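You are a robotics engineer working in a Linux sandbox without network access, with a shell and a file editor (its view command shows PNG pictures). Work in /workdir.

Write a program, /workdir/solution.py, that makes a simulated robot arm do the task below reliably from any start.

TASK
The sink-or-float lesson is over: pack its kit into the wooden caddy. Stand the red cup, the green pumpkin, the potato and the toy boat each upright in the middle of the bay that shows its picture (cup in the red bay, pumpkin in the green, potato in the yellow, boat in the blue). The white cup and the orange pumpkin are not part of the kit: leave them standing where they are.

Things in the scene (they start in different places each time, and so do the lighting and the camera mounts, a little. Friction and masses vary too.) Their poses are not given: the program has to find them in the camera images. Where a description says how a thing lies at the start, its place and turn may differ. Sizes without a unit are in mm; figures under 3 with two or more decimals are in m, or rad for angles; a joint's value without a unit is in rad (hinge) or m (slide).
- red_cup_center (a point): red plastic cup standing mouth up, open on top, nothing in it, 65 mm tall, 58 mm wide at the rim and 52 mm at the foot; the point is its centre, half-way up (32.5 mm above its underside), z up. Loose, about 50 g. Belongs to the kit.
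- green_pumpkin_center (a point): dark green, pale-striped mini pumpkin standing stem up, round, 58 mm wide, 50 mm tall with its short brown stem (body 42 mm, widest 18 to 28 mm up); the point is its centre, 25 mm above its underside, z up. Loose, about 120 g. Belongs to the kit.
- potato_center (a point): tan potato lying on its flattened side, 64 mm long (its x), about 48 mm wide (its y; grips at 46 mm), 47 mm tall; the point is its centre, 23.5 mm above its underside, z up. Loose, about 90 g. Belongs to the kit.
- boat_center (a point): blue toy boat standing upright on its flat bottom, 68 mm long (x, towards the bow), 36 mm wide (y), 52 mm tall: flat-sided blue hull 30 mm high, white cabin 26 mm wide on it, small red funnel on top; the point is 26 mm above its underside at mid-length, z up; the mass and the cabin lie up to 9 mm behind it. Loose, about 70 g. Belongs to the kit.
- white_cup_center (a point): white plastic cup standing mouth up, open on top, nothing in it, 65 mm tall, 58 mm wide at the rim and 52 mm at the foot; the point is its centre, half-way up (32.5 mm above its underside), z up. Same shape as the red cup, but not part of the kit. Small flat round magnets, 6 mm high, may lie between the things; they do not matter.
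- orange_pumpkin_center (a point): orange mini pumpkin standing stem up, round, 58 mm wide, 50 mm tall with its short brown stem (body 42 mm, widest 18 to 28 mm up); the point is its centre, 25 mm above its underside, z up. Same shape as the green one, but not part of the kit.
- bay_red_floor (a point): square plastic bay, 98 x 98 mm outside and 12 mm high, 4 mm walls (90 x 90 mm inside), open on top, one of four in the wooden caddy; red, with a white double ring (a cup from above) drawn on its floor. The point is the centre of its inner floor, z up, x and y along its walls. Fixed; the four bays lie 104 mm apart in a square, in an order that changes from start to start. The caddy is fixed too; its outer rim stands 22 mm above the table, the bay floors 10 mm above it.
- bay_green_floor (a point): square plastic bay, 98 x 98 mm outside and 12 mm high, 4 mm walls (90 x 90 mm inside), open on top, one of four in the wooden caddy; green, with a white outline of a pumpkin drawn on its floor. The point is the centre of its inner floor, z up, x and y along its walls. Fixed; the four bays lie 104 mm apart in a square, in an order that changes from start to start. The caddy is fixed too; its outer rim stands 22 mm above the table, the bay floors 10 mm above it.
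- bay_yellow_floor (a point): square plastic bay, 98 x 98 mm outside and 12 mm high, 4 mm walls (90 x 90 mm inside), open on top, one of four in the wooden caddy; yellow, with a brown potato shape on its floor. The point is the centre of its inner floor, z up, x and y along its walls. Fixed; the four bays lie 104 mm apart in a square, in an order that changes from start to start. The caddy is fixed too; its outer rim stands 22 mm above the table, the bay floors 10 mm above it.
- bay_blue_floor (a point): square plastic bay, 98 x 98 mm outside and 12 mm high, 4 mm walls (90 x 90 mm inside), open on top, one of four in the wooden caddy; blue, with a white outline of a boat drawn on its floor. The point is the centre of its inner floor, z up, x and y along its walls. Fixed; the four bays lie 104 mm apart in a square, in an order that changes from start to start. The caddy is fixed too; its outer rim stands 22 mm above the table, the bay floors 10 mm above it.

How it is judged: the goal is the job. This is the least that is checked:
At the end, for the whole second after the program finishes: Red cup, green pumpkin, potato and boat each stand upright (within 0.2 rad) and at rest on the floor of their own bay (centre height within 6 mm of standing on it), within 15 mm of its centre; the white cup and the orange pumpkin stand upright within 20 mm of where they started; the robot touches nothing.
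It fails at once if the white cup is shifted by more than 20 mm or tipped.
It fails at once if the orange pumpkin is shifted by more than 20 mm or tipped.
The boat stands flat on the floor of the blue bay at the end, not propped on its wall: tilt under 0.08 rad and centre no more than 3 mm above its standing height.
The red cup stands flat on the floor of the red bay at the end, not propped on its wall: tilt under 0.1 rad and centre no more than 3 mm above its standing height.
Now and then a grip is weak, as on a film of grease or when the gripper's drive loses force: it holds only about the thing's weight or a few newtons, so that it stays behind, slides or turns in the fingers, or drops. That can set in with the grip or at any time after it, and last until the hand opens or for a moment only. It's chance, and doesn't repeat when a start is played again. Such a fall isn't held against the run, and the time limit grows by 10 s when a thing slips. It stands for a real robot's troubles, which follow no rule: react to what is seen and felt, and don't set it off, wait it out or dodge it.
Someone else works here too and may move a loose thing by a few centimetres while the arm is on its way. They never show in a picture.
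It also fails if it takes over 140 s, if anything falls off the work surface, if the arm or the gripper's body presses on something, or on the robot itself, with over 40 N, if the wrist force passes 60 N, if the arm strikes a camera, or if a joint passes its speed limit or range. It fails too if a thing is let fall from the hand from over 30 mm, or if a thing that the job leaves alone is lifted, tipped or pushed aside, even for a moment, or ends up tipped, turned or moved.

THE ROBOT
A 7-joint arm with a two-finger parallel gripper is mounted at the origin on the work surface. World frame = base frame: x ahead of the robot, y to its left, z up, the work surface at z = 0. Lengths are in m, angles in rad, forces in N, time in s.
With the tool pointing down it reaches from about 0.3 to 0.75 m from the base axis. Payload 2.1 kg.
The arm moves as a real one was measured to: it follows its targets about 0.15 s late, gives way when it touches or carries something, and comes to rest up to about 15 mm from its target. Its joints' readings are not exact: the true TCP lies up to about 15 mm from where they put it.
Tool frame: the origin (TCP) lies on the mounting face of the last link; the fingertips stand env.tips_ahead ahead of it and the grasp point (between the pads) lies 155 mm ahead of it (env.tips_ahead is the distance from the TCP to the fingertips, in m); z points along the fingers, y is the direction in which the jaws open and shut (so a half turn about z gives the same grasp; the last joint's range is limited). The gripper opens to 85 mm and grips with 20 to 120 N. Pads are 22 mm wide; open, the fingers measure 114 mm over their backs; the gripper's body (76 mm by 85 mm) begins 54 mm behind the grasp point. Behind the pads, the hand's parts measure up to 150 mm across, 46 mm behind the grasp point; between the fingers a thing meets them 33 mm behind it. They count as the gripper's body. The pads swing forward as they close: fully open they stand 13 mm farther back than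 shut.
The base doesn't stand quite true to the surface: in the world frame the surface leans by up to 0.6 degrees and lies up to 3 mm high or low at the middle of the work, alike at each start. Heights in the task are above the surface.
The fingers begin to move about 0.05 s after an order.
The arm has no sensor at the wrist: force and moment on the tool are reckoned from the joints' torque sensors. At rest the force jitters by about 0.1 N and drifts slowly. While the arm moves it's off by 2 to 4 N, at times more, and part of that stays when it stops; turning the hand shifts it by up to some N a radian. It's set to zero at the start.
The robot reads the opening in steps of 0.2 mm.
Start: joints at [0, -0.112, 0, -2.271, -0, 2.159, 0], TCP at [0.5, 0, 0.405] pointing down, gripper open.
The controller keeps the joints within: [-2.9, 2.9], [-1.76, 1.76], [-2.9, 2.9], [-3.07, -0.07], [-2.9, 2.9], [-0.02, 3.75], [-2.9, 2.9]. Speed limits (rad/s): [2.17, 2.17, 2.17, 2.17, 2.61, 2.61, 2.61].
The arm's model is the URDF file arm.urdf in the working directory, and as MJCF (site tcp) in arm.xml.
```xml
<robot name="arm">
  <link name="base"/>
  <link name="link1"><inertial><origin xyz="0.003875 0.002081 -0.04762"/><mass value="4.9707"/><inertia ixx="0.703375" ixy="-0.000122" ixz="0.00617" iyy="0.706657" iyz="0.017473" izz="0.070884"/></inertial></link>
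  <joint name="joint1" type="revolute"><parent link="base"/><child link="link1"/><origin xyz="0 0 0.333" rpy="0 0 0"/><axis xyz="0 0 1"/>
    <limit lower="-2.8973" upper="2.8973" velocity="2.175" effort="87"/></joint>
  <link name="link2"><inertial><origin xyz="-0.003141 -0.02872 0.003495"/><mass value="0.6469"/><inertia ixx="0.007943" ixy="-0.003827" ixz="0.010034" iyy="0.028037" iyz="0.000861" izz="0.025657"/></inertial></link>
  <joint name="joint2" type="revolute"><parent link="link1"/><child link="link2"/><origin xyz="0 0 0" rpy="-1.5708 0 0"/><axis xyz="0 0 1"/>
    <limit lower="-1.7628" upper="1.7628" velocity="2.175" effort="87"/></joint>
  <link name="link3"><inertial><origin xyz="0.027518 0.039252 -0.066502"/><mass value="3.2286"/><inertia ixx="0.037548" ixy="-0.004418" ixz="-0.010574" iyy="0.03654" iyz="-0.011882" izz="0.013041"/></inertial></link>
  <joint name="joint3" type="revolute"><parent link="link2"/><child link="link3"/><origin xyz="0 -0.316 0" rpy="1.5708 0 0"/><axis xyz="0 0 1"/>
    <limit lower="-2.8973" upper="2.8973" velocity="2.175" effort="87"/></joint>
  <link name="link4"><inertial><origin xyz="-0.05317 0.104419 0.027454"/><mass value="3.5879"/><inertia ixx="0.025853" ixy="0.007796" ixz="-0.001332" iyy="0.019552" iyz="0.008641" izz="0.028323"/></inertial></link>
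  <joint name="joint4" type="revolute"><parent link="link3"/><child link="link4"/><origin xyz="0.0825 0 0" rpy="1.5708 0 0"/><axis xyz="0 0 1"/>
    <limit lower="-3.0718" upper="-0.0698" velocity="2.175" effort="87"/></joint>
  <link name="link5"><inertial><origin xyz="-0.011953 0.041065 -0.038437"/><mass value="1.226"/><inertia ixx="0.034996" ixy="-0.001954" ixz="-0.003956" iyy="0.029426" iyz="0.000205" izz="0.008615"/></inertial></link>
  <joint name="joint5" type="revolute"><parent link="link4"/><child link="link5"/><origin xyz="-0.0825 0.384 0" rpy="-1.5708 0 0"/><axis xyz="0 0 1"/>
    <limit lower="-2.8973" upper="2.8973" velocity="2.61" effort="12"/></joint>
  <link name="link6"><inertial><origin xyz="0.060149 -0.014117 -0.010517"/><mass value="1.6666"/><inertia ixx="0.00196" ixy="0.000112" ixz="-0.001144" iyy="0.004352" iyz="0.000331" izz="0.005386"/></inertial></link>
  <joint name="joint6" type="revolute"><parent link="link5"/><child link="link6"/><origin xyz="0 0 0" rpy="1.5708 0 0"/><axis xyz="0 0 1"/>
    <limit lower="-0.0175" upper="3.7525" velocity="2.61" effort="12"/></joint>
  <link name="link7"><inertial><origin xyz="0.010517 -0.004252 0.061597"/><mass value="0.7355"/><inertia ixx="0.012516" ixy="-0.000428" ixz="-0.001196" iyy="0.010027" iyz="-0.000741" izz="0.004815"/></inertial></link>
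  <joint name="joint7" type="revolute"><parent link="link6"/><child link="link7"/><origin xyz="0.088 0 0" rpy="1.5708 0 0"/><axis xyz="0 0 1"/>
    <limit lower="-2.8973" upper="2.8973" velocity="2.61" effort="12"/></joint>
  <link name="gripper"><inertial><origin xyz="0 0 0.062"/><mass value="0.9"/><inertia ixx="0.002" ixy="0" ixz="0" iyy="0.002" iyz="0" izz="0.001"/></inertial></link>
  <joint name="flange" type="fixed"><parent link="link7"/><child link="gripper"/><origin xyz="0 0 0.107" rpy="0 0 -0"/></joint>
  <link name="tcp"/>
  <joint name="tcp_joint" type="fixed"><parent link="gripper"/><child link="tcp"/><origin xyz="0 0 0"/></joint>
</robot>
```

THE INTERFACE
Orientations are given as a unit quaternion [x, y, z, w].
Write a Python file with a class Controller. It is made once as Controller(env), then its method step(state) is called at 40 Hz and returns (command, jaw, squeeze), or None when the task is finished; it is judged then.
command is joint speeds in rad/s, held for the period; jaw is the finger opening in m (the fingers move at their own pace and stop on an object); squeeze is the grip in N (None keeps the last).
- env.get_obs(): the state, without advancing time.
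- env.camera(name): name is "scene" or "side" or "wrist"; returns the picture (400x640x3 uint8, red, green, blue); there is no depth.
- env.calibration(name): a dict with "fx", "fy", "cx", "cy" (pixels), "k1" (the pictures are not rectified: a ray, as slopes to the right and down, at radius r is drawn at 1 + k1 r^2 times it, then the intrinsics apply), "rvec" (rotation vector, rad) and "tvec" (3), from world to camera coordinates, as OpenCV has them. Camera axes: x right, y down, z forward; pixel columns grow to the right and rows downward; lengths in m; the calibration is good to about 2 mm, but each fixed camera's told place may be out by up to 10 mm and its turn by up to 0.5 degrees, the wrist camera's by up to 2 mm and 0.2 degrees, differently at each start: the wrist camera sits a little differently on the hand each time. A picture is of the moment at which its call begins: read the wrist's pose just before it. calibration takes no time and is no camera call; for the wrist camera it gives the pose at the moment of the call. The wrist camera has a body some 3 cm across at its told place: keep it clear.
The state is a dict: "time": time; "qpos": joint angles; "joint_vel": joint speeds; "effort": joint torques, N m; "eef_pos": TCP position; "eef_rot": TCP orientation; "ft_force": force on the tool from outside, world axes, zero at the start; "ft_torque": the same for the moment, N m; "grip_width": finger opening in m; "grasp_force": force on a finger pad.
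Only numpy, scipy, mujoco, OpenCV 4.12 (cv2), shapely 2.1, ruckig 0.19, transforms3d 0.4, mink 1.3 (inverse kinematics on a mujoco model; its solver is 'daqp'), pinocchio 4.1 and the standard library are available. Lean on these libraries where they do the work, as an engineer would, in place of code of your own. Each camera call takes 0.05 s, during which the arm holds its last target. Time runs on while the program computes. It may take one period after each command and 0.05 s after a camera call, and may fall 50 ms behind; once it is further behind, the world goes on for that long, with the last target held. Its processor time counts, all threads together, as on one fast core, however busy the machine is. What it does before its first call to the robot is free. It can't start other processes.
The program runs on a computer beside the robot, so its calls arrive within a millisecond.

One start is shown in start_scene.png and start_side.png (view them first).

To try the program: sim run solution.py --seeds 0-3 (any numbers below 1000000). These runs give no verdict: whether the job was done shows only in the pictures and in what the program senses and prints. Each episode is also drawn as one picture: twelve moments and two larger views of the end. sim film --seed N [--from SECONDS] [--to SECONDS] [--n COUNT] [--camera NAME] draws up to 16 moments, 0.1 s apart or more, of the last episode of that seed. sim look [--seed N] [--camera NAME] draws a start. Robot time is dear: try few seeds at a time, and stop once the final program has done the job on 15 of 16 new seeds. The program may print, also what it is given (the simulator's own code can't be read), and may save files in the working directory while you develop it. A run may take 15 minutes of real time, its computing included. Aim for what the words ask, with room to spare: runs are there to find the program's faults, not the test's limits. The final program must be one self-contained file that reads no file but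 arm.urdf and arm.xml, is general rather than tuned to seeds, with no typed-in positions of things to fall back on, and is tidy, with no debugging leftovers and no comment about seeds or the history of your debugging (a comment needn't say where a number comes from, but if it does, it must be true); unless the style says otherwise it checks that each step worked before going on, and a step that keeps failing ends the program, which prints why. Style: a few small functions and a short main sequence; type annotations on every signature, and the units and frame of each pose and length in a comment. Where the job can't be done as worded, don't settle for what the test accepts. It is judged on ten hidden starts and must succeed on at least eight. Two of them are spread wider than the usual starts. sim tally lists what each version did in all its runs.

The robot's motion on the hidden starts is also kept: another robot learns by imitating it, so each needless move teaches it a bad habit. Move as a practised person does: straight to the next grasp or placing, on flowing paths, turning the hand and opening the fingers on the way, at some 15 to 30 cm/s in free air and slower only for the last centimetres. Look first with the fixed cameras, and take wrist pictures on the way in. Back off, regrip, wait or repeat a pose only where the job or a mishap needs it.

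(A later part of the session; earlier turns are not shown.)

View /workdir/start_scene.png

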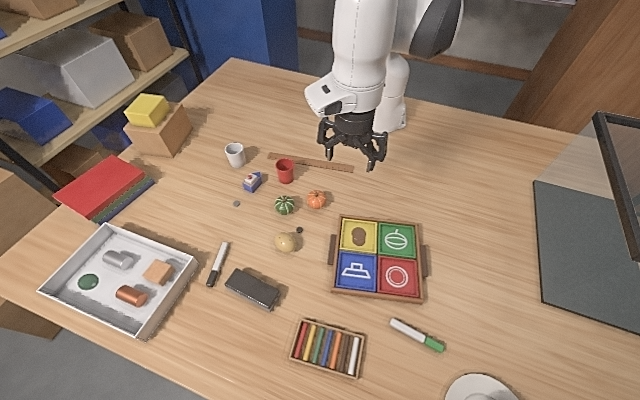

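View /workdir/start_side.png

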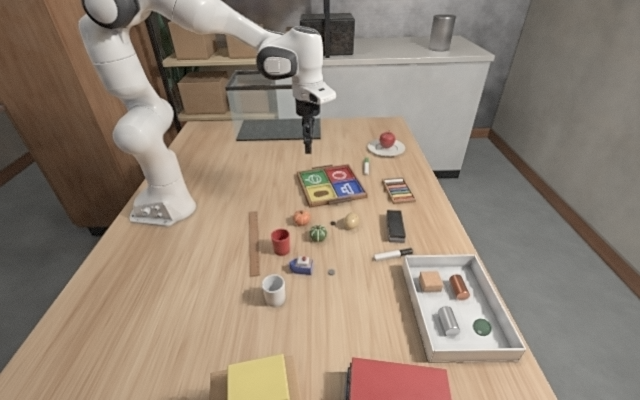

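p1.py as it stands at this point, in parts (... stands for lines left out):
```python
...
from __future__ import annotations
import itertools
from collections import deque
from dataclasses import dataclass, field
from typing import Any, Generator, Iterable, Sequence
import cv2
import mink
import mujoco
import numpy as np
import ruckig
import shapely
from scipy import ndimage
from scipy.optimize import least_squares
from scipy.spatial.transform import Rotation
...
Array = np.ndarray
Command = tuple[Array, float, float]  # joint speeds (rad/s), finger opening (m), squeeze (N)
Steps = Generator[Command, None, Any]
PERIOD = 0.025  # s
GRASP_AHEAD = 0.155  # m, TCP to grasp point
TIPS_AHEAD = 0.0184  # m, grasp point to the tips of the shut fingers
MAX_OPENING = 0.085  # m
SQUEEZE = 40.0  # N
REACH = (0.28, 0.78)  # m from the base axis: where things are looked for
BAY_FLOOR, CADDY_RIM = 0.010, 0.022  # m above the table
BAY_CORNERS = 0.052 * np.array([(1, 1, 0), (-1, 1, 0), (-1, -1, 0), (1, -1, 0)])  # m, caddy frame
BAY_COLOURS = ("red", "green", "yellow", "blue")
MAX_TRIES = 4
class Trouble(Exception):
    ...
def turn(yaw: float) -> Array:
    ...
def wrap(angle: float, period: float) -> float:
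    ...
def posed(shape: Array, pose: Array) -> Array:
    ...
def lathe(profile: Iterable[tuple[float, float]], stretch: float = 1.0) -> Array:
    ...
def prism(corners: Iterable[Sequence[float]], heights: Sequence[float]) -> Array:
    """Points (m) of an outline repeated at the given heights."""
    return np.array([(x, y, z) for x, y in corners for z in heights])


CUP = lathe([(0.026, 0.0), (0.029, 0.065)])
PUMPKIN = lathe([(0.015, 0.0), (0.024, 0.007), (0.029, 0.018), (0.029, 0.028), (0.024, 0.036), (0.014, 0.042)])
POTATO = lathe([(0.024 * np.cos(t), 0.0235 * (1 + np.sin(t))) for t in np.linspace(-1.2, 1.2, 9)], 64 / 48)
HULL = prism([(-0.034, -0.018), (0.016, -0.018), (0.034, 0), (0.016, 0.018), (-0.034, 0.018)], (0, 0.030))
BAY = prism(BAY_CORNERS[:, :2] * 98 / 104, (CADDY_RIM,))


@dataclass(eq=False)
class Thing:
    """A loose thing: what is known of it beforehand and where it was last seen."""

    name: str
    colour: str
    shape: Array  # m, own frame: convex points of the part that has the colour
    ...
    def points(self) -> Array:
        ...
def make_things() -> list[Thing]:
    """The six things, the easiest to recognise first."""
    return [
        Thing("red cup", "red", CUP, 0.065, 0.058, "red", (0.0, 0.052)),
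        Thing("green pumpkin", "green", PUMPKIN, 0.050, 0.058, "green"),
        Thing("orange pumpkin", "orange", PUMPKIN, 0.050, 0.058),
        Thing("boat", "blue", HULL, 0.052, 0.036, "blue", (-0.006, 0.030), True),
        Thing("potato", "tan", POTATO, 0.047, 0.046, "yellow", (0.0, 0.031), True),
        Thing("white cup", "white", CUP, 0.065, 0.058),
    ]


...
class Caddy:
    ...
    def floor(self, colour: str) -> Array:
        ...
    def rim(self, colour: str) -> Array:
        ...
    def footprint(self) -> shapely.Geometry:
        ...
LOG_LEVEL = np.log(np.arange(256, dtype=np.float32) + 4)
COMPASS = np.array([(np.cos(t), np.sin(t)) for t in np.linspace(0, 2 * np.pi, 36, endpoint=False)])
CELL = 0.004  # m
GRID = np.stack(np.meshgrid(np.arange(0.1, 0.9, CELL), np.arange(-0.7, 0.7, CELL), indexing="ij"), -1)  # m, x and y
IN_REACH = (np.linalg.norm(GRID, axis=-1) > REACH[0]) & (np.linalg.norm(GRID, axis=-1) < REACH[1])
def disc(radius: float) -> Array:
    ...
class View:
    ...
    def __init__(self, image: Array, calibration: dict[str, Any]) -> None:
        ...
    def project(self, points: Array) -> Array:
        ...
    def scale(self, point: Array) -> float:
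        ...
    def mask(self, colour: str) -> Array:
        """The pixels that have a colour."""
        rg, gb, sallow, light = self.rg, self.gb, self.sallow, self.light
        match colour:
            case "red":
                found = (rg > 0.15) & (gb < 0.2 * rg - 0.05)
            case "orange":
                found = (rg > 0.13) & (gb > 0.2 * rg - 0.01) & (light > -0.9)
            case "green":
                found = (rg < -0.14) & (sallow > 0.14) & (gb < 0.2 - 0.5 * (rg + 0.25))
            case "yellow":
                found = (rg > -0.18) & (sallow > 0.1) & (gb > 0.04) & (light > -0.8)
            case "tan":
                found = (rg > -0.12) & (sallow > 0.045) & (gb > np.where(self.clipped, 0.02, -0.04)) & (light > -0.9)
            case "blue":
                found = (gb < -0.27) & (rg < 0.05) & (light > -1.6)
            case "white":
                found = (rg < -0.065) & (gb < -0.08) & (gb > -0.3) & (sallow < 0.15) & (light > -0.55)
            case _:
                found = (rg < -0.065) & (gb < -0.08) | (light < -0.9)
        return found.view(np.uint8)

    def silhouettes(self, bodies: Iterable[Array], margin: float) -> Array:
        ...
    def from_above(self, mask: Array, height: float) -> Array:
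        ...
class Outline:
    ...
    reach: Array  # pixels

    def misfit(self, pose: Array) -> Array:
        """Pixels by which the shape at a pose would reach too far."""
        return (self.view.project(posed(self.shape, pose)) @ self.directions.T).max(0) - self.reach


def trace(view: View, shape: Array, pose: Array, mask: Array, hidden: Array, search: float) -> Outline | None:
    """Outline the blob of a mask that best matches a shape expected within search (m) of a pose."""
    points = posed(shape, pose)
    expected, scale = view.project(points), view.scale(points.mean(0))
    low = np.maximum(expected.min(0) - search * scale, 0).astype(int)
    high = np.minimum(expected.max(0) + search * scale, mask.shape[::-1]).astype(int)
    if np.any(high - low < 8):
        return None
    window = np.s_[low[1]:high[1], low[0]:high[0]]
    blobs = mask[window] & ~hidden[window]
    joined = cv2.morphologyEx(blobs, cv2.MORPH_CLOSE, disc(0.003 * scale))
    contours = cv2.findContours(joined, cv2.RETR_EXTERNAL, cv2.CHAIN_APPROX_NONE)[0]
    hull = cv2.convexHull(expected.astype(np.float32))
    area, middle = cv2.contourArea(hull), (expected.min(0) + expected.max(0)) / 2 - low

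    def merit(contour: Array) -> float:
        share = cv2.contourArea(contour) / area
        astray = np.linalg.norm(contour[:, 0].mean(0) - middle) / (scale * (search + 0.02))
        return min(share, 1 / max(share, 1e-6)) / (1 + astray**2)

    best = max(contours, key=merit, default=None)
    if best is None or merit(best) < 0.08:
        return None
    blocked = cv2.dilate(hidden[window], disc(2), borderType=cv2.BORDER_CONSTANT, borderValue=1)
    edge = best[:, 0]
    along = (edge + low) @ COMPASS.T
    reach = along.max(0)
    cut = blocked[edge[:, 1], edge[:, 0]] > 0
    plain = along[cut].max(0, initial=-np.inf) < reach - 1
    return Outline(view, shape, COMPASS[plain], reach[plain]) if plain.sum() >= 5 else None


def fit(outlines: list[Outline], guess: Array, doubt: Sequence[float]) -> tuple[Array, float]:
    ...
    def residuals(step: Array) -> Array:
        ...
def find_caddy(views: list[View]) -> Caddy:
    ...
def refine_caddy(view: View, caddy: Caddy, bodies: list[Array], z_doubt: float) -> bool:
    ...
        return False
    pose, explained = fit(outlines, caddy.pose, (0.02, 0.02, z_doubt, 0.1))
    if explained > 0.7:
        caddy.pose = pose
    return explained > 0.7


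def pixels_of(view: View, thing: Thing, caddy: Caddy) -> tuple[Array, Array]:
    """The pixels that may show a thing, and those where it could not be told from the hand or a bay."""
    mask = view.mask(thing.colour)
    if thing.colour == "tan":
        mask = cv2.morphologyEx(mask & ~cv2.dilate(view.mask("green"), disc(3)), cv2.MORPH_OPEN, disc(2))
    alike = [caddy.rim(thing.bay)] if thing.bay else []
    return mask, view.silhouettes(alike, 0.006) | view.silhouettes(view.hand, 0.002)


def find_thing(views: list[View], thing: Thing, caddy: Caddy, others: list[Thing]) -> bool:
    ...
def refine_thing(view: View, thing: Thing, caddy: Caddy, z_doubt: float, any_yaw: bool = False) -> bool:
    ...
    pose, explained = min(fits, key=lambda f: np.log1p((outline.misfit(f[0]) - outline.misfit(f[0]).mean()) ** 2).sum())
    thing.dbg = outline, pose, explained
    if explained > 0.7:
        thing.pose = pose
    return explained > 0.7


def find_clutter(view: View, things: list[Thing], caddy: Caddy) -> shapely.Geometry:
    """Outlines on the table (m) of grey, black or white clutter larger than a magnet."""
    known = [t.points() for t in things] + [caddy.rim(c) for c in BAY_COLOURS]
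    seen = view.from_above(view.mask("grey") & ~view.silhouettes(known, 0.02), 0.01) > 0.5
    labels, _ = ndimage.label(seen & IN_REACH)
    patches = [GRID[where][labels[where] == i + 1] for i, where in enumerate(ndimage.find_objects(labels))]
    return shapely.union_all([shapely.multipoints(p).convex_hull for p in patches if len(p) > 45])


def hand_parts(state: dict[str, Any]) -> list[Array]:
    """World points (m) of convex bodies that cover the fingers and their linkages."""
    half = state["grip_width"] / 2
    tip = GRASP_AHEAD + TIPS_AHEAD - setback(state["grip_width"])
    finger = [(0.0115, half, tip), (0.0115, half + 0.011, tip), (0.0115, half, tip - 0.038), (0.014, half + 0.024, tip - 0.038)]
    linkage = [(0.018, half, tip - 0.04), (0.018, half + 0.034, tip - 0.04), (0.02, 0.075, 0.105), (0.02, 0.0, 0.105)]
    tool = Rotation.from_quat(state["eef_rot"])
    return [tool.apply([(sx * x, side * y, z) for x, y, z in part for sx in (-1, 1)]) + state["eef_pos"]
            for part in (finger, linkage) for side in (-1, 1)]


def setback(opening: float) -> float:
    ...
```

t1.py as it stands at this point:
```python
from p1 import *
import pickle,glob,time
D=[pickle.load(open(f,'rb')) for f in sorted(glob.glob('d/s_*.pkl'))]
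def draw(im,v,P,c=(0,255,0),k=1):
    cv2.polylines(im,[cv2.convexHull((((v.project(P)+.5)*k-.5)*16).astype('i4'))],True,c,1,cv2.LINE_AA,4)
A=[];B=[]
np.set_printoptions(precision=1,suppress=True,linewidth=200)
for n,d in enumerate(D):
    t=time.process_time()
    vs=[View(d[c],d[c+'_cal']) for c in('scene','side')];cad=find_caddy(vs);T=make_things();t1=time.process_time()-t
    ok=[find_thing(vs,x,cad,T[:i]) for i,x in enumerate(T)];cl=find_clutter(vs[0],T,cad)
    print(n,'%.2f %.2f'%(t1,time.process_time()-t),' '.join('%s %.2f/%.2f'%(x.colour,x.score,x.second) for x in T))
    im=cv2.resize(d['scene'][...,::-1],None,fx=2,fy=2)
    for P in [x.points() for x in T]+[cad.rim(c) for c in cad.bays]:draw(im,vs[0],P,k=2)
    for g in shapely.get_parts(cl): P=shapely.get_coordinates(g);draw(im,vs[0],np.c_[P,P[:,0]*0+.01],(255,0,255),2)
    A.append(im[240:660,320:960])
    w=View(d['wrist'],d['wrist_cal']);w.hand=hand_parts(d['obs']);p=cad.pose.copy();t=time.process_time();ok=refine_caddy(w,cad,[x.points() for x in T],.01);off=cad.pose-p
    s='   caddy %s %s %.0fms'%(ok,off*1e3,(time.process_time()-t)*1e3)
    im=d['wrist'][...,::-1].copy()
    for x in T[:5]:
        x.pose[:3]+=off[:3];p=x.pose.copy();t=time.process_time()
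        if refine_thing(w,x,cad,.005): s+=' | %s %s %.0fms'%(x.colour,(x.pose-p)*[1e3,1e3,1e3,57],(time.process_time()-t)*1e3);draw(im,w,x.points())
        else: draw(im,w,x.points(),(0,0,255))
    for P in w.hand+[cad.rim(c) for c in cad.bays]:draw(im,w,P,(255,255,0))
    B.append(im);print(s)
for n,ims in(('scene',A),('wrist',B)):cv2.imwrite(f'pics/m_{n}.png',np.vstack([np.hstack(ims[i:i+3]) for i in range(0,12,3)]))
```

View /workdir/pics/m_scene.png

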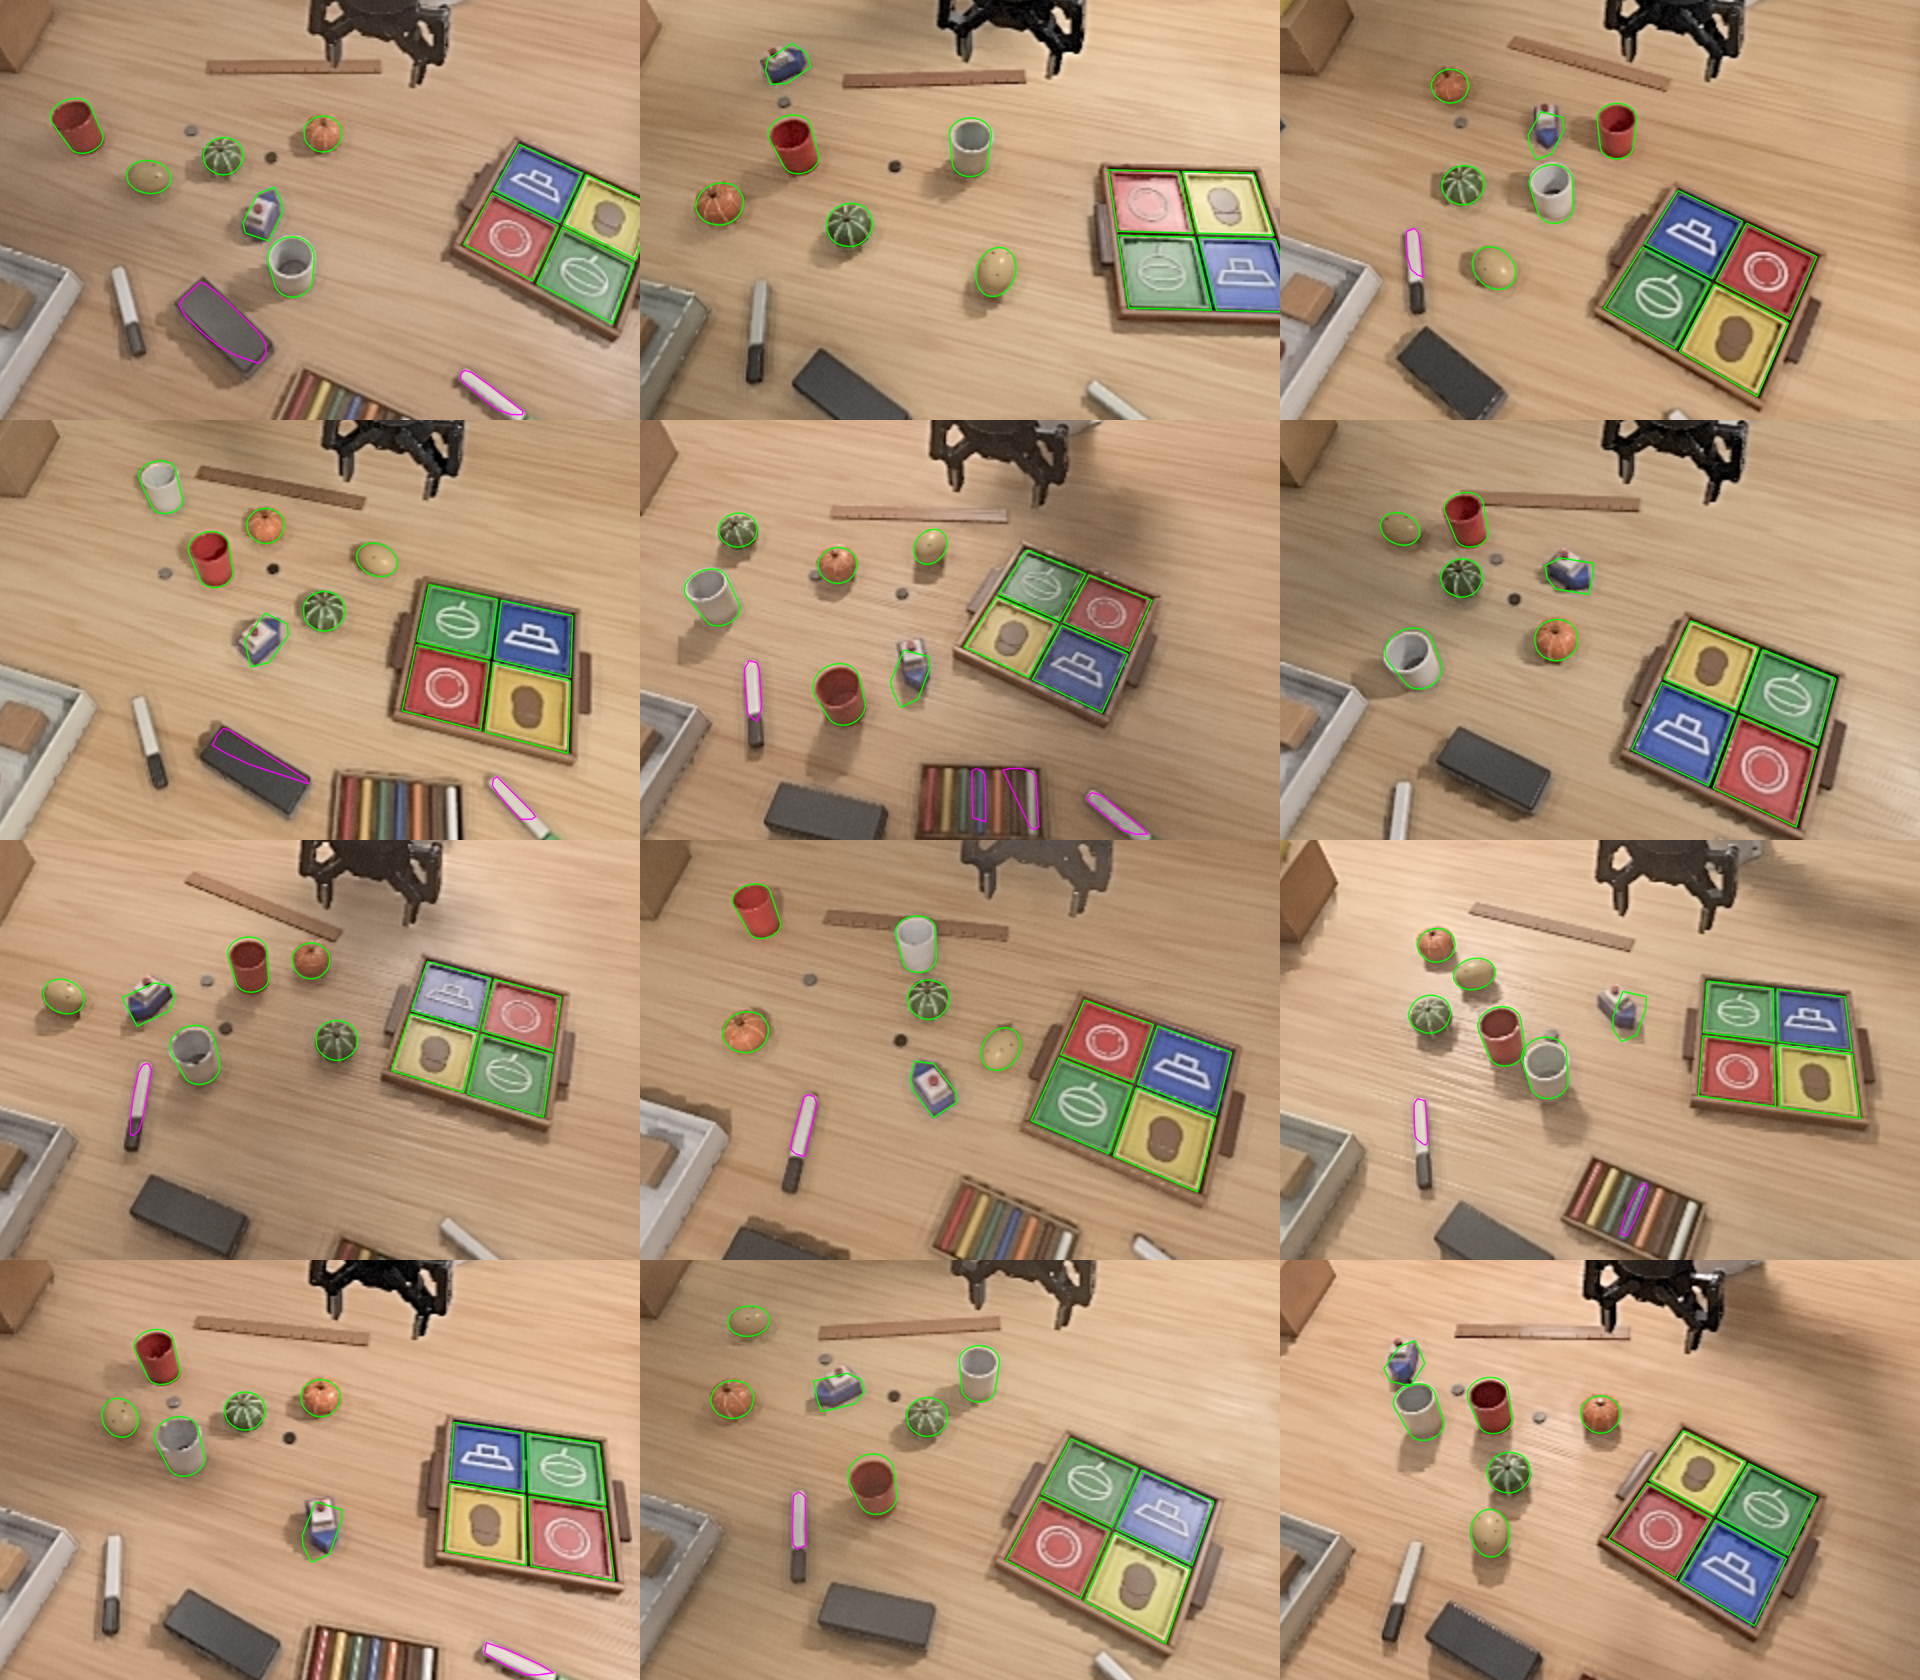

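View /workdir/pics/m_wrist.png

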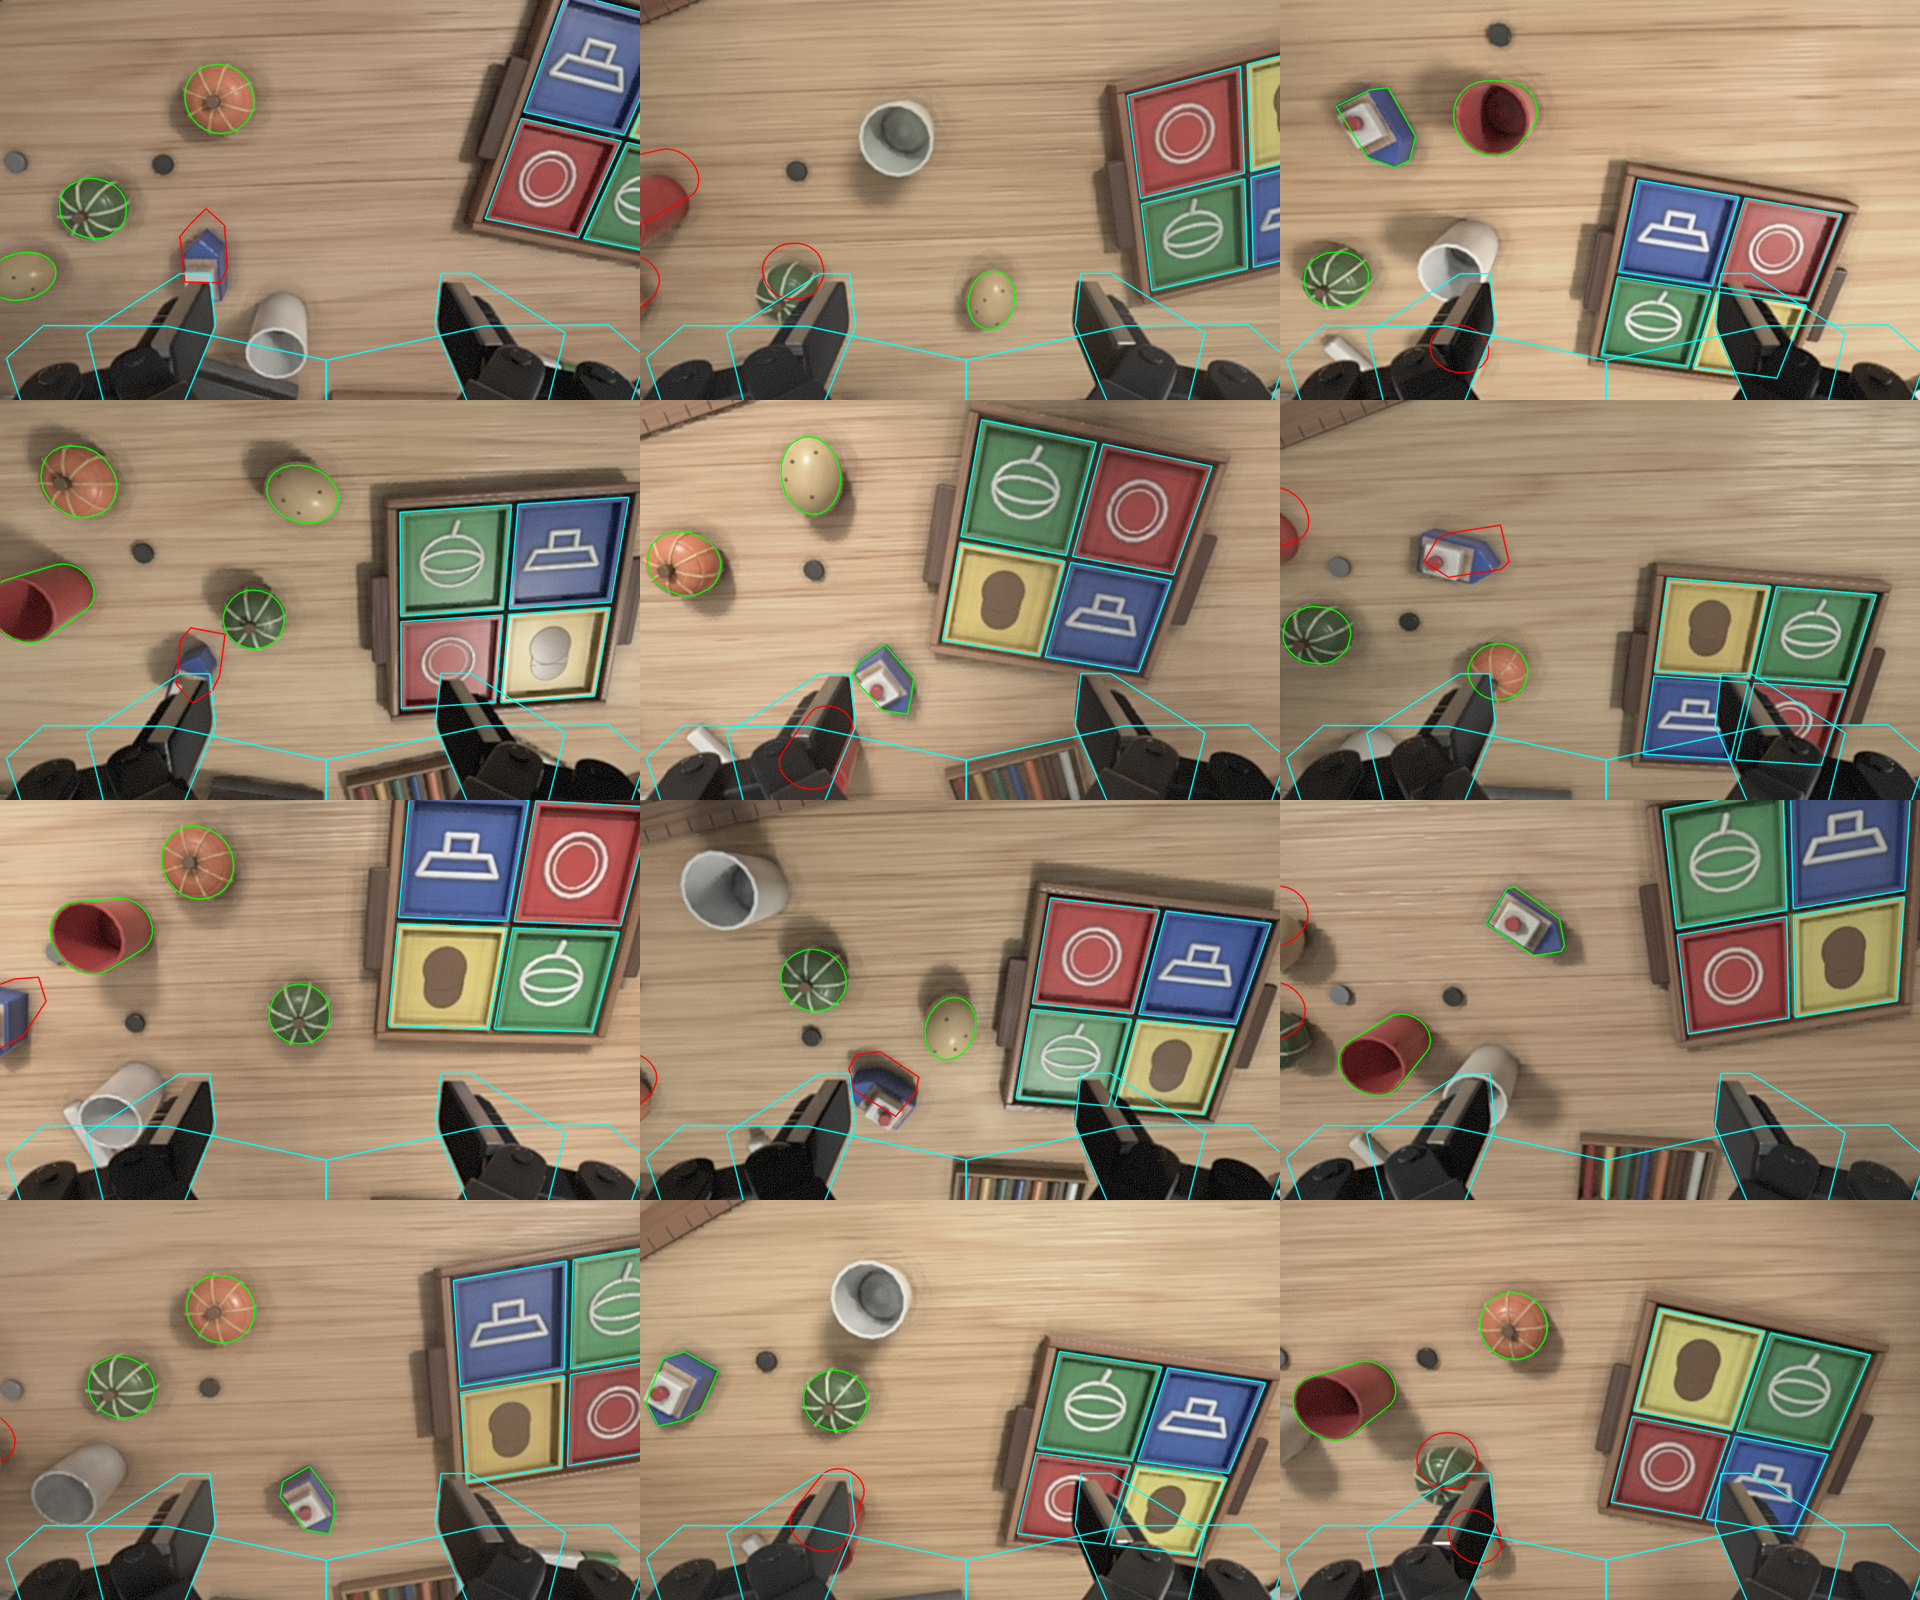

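```bash
cd /workdir; python - <<'E'
s=open('p1.py').read()
def rep(a,b):
    global s
    assert s.count(a)==1,a
    s=s.replace(a,b)
rep('''BAY = prism''','''BOAT = np.vstack([HULL, prism(itertools.product((-0.024, 0.006), (-0.013, 0.013)), (0.044,)), [(-0.011, 0, 0.052)]])
BAY = prism''')
rep("# m, own frame: convex points of the part that has the colour","# m, own frame: points of its convex hull")
rep('Thing("boat", "blue", HULL,','Thing("boat", "boat", BOAT,')
rep('''            case "white":
''','''            case "boat":
                hull = cv2.morphologyEx(self.mask("blue"), cv2.MORPH_OPEN, np.ones((2, 2), np.uint8))
                found = (gb < -0.1) & (light > -1.6) & (cv2.dilate(hull, disc(11)) > 0)
            case "white":
''')
rep('''    joined = cv2.morphologyEx(blobs, cv2.MORPH_CLOSE, disc(0.003 * scale))
    contours = cv2.findContours(joined, cv2.RETR_EXTERNAL, cv2.CHAIN_APPROX_NONE)[0]
''','''    joined = cv2.dilate(blobs, np.ones((1 + round(gap * scale),) * 2, np.uint8))
    contours = cv2.findContours(joined, cv2.RETR_EXTERNAL, cv2.CHAIN_APPROX_NONE)[0]
''')
rep('''hidden: Array, search: float) -> Outline | None:
    """Outline the blob of a mask that best matches a shape expected within search (m) of a pose."""''','''hidden: Array, search: float, gap: float = 0.003) -> Outline | None:
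    """Outline the blob of a mask that best matches a shape expected within search (m) of a pose.

    Patches less than gap (m) apart count as one blob.
    """''')
rep('''    edge = best[:, 0]
''','''    blob = blobs & cv2.drawContours(np.zeros_like(blobs), [best], 0, 1, cv2.FILLED)
    edge = np.vstack(cv2.findContours(blob, cv2.RETR_EXTERNAL, cv2.CHAIN_APPROX_NONE)[0])[:, 0]
''')
a=s.index('def pixels_of');b=s.index('def find_clutter')
s=s[:a]+'''def pixels_of(view: View, colour: str, bay: str | None, caddy: Caddy) -> tuple[Array, Array]:
    """The pixels of a thing's colour, and those where it could not be told from the hand or from its bay."""
    mask = view.mask(colour)
    if colour == "tan":
        mask = cv2.morphologyEx(mask & ~cv2.dilate(view.mask("green"), disc(3)), cv2.MORPH_OPEN, disc(2))
    return mask, view.silhouettes([caddy.rim(bay)] if bay else [], 0.006) | view.silhouettes(view.hand, 0.002)


def find_thing(views: list[View], thing: Thing, caddy: Caddy, others: list[Thing]) -> bool:
    """Search the table for a blob of a thing's colour and size, away from the others."""
    height = 0.06 if thing.colour == "white" else thing.height / 2
    score = np.zeros(GRID.shape[:2])
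    for view, weight in zip(views, (0.65, 0.35)):
        mask, hidden = pixels_of(view, thing.colour, thing.bay, caddy)
        seen = view.from_above(mask & ~hidden, height)
        score += weight * (2 * cv2.blur(seen, (11, 11)) - 2 * cv2.blur(seen, (25, 25)))
    score *= IN_REACH
    for other in others:
        score[np.linalg.norm(GRID - other.pose[:2], axis=-1) < 0.045] = 0
    cell = np.unravel_index(score.argmax(), score.shape)
    thing.score = score[cell]; score[np.linalg.norm(GRID - GRID[cell], axis=-1) < 0.06] = 0; thing.second = score.max()
    if thing.score < 0.25:
        return False
    thing.pose = np.r_[GRID[cell], caddy.pose[2], 0]
    refine_thing(views[0], thing, caddy, 0.001)
    return True


def refine_thing(view: View, thing: Thing, caddy: Caddy, z_doubt: float) -> bool:
    """Correct a thing's pose from its outline; it may have been moved by some centimetres."""
    colour, shape, gap, enough = thing.colour, thing.shape, 0.003, 0.7
    if colour == "boat" and view.hand:  # from close by, the hull alone gives the cleanest edge
        colour, shape, gap = "blue", HULL, 0.016
    elif colour == "white":  # its outside takes on the colour of the table
        shape, enough = CUP[CUP[:, 2] > 0], 0.5
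    outline = trace(view, shape, thing.pose, *pixels_of(view, colour, thing.bay, caddy), 0.07, gap)
    if outline is None or len(outline.reach) < 20:
        return False
    start = fit([outline], thing.pose, (0.05, 0.05, 1e-4, 1e-3))[0]
    doubt = (0.05, 0.05, z_doubt, 1.0 if thing.oblong else 1e-3)
    fits = [fit([outline], start, doubt)]
    if thing.oblong and (fits[0][1] < 0.9 or not view.hand):
        fits += [fit([outline], start + (0, 0, 0, yaw), doubt) for yaw in np.arange(1, 6) * np.pi / 3]
    pose, explained = min(fits, key=lambda f: np.abs(outline.misfit(f[0]) - np.median(outline.misfit(f[0]))).sum())
    thing.dbg = outline, pose, explained
    if explained > enough:
        thing.pose = pose
    return explained > enough


'''+s[b:]
rep("(0.0115, half + 0.011, tip), (0.0115, half, tip - 0.038), (0.014, half + 0.024, tip - 0.038)]","(0.0115, half + 0.008, tip), (0.0115, half, tip - 0.038), (0.012, half + 0.018, tip - 0.038)]")
rep("[(0.018, half, tip - 0.04), (0.018, half + 0.034, tip - 0.04), (0.02, 0.075, 0.105), (0.02, 0.0, 0.105)]","[(0.014, half + 0.003, tip - 0.04), (0.014, half + 0.034, tip - 0.044), (0.016, 0.07, 0.105), (0.02, 0.8 * half, 0.105)]")
open('p1.py','w').write(s)
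E
sed -i 's/for x in T\[:5\]/for x in T/' t1.py; OMP_NUM_THREADS=1 python t1.py
```

View /workdir/pics/m_scene.png

```text
0 0.12 0.42 red 1.10/0.65 green 1.28/0.28 orange 1.21/0.32 boat 1.13/0.96 tan 1.35/0.32 white 1.24/0.73
   caddy True [ 8.7 -8.3 -6.  36.4] 16ms | green [22.4 -4.4  2.9  0. ] 13ms | orange [10.  -2.3  0.9  0. ] 10ms | boat [ -1.  -10.5  -2.5 291.9] 36ms | tan [24.6 -5.7  3.2  3.7] 14ms
1 0.10 0.40 red 1.05/0.15 green 1.18/0.07 orange 1.05/0.53 boat 0.91/0.33 tan 1.22/0.33 white 1.11/0.64
   caddy True [-9.2 -6.3 -4.4 25.3] 18ms | tan [18.5  1.1 -3.1 -5. ] 13ms | white [ 9.4 -6.   4.6  0. ] 10ms
2 0.10 0.40 red 1.06/0.21 green 1.29/0.00 orange 0.98/0.57 boat 1.15/0.82 tan 1.25/0.31 white 1.17/0.42
   caddy True [  5.3 -10.4  -2.5  30.2] 13ms | red [ 4.7 -9.5  0.8 -0. ] 8ms | green [ 17.2 -15.1   0.9  -0. ] 11ms | boat [  5.4 -20.3  -5.9  -1.4] 9ms
3 0.11 0.40 red 0.97/0.45 green 1.23/0.28 orange 1.13/0.33 boat 1.05/0.40 tan 1.18/0.32 white 1.23/0.60
   caddy True [-4.  -7.2 -3.6 29.9] 17ms | red [ 18.9 -11.5   0.3   0. ] 9ms | green [17.3 -6.2 -5.8  0. ] 12ms | orange [11.5 -8.6  5.2  0. ] 11ms | tan [ 8.7 -3.9 -4.5 -4.1] 14ms
4 0.11 0.40 red 1.19/0.29 green 1.23/0.25 orange 1.16/0.29 boat 1.20/0.87 tan 1.39/0.32 white 1.31/0.64
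   caddy True [  9.3 -10.7  -5.4  36.4] 15ms | orange [10.5 -0.9  6.  -0. ] 12ms | boat [  9.6  -4.9  -5.2 -11.8] 9ms | tan [10.1 -1.9  1.   4.8] 13ms
5 0.11 0.41 red 0.94/0.20 green 1.19/0.02 orange 1.20/0.54 boat 1.14/0.77 tan 1.27/0.33 white 1.20/0.69
   caddy True [-2.  -1.4 -5.3 26. ] 15ms | green [ 20.6 -12.6  -1.2  -0. ] 11ms | orange [ 9.3 -3.7  1.6  0. ] 8ms
6 0.10 0.42 red 1.15/0.21 green 1.24/0.00 orange 1.17/0.14 boat 1.19/0.88 tan 1.28/0.32 white 1.32/0.69
   caddy True [ -3.  -10.   -5.1  20.7] 15ms | red [17.1 -3.8  1.3 -0. ] 11ms | green [15.9  0.6 -3.  -0. ] 12ms | orange [ 4.7 -4.4  1.4 -0. ] 20ms
7 0.09 0.38 red 0.96/0.56 green 1.36/0.25 orange 1.13/0.30 boat 1.14/0.47 tan 1.37/0.31 white 1.19/0.65
   caddy True [  5.5 -10.4  -3.8  39.5] 18ms | green [17.4 -9.1 -3.6  0. ] 11ms | tan [15.5 -1.2 -3.1 -3.9] 14ms | white [11.  -8.4  5.5 -0. ] 8ms
8 0.11 0.39 red 1.12/0.24 green 1.10/0.23 orange 0.90/0.57 boat 0.89/0.35 tan 1.25/0.41 white 1.22/0.76
   caddy True [-14.2  -6.8  -4.7  35. ] 17ms | red [22.3 -7.5  1.8 -0. ] 10ms | boat [ 11.1 -11.1  -3.1 350.5] 38ms
9 0.12 0.41 red 1.00/0.25 green 1.26/0.31 orange 1.07/0.48 boat 1.21/0.40 tan 1.32/0.33 white 1.25/0.65
   caddy True [ 2.3 -8.2 -8.6 26.9] 22ms | green [ 21.2 -12.6   0.7  -0. ] 12ms | orange [ 7.8 -8.5  0.9  0. ] 11ms | boat [16.9 -7.6 -9.4 -8.9] 10ms
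10 0.13 0.44 red 1.02/0.01 green 0.86/0.40 orange 1.16/0.18 boat 0.75/0.41 tan 1.20/0.31 white 0.97/0.67
   caddy True [ -2.6 -13.   -7.1  26.8] 18ms | green [19.9 -8.9 -0.4 -0. ] 9ms | boat [ 21.4 -16.3  -2.9  11.2] 37ms | white [ 8.  -7.4  6.8  0. ] 8ms
11 0.11 0.44 red 1.08/0.07 green 1.14/0.00 orange 1.21/0.40 boat 1.07/0.73 tan 1.30/0.24 white 1.31/0.83
   caddy True [ 8.   0.8 -5.7 12.7] 18ms | red [17.  -7.4  2.9  0. ] 10ms | orange [ 3.5 -7.1  0.4  0. ] 10ms
```

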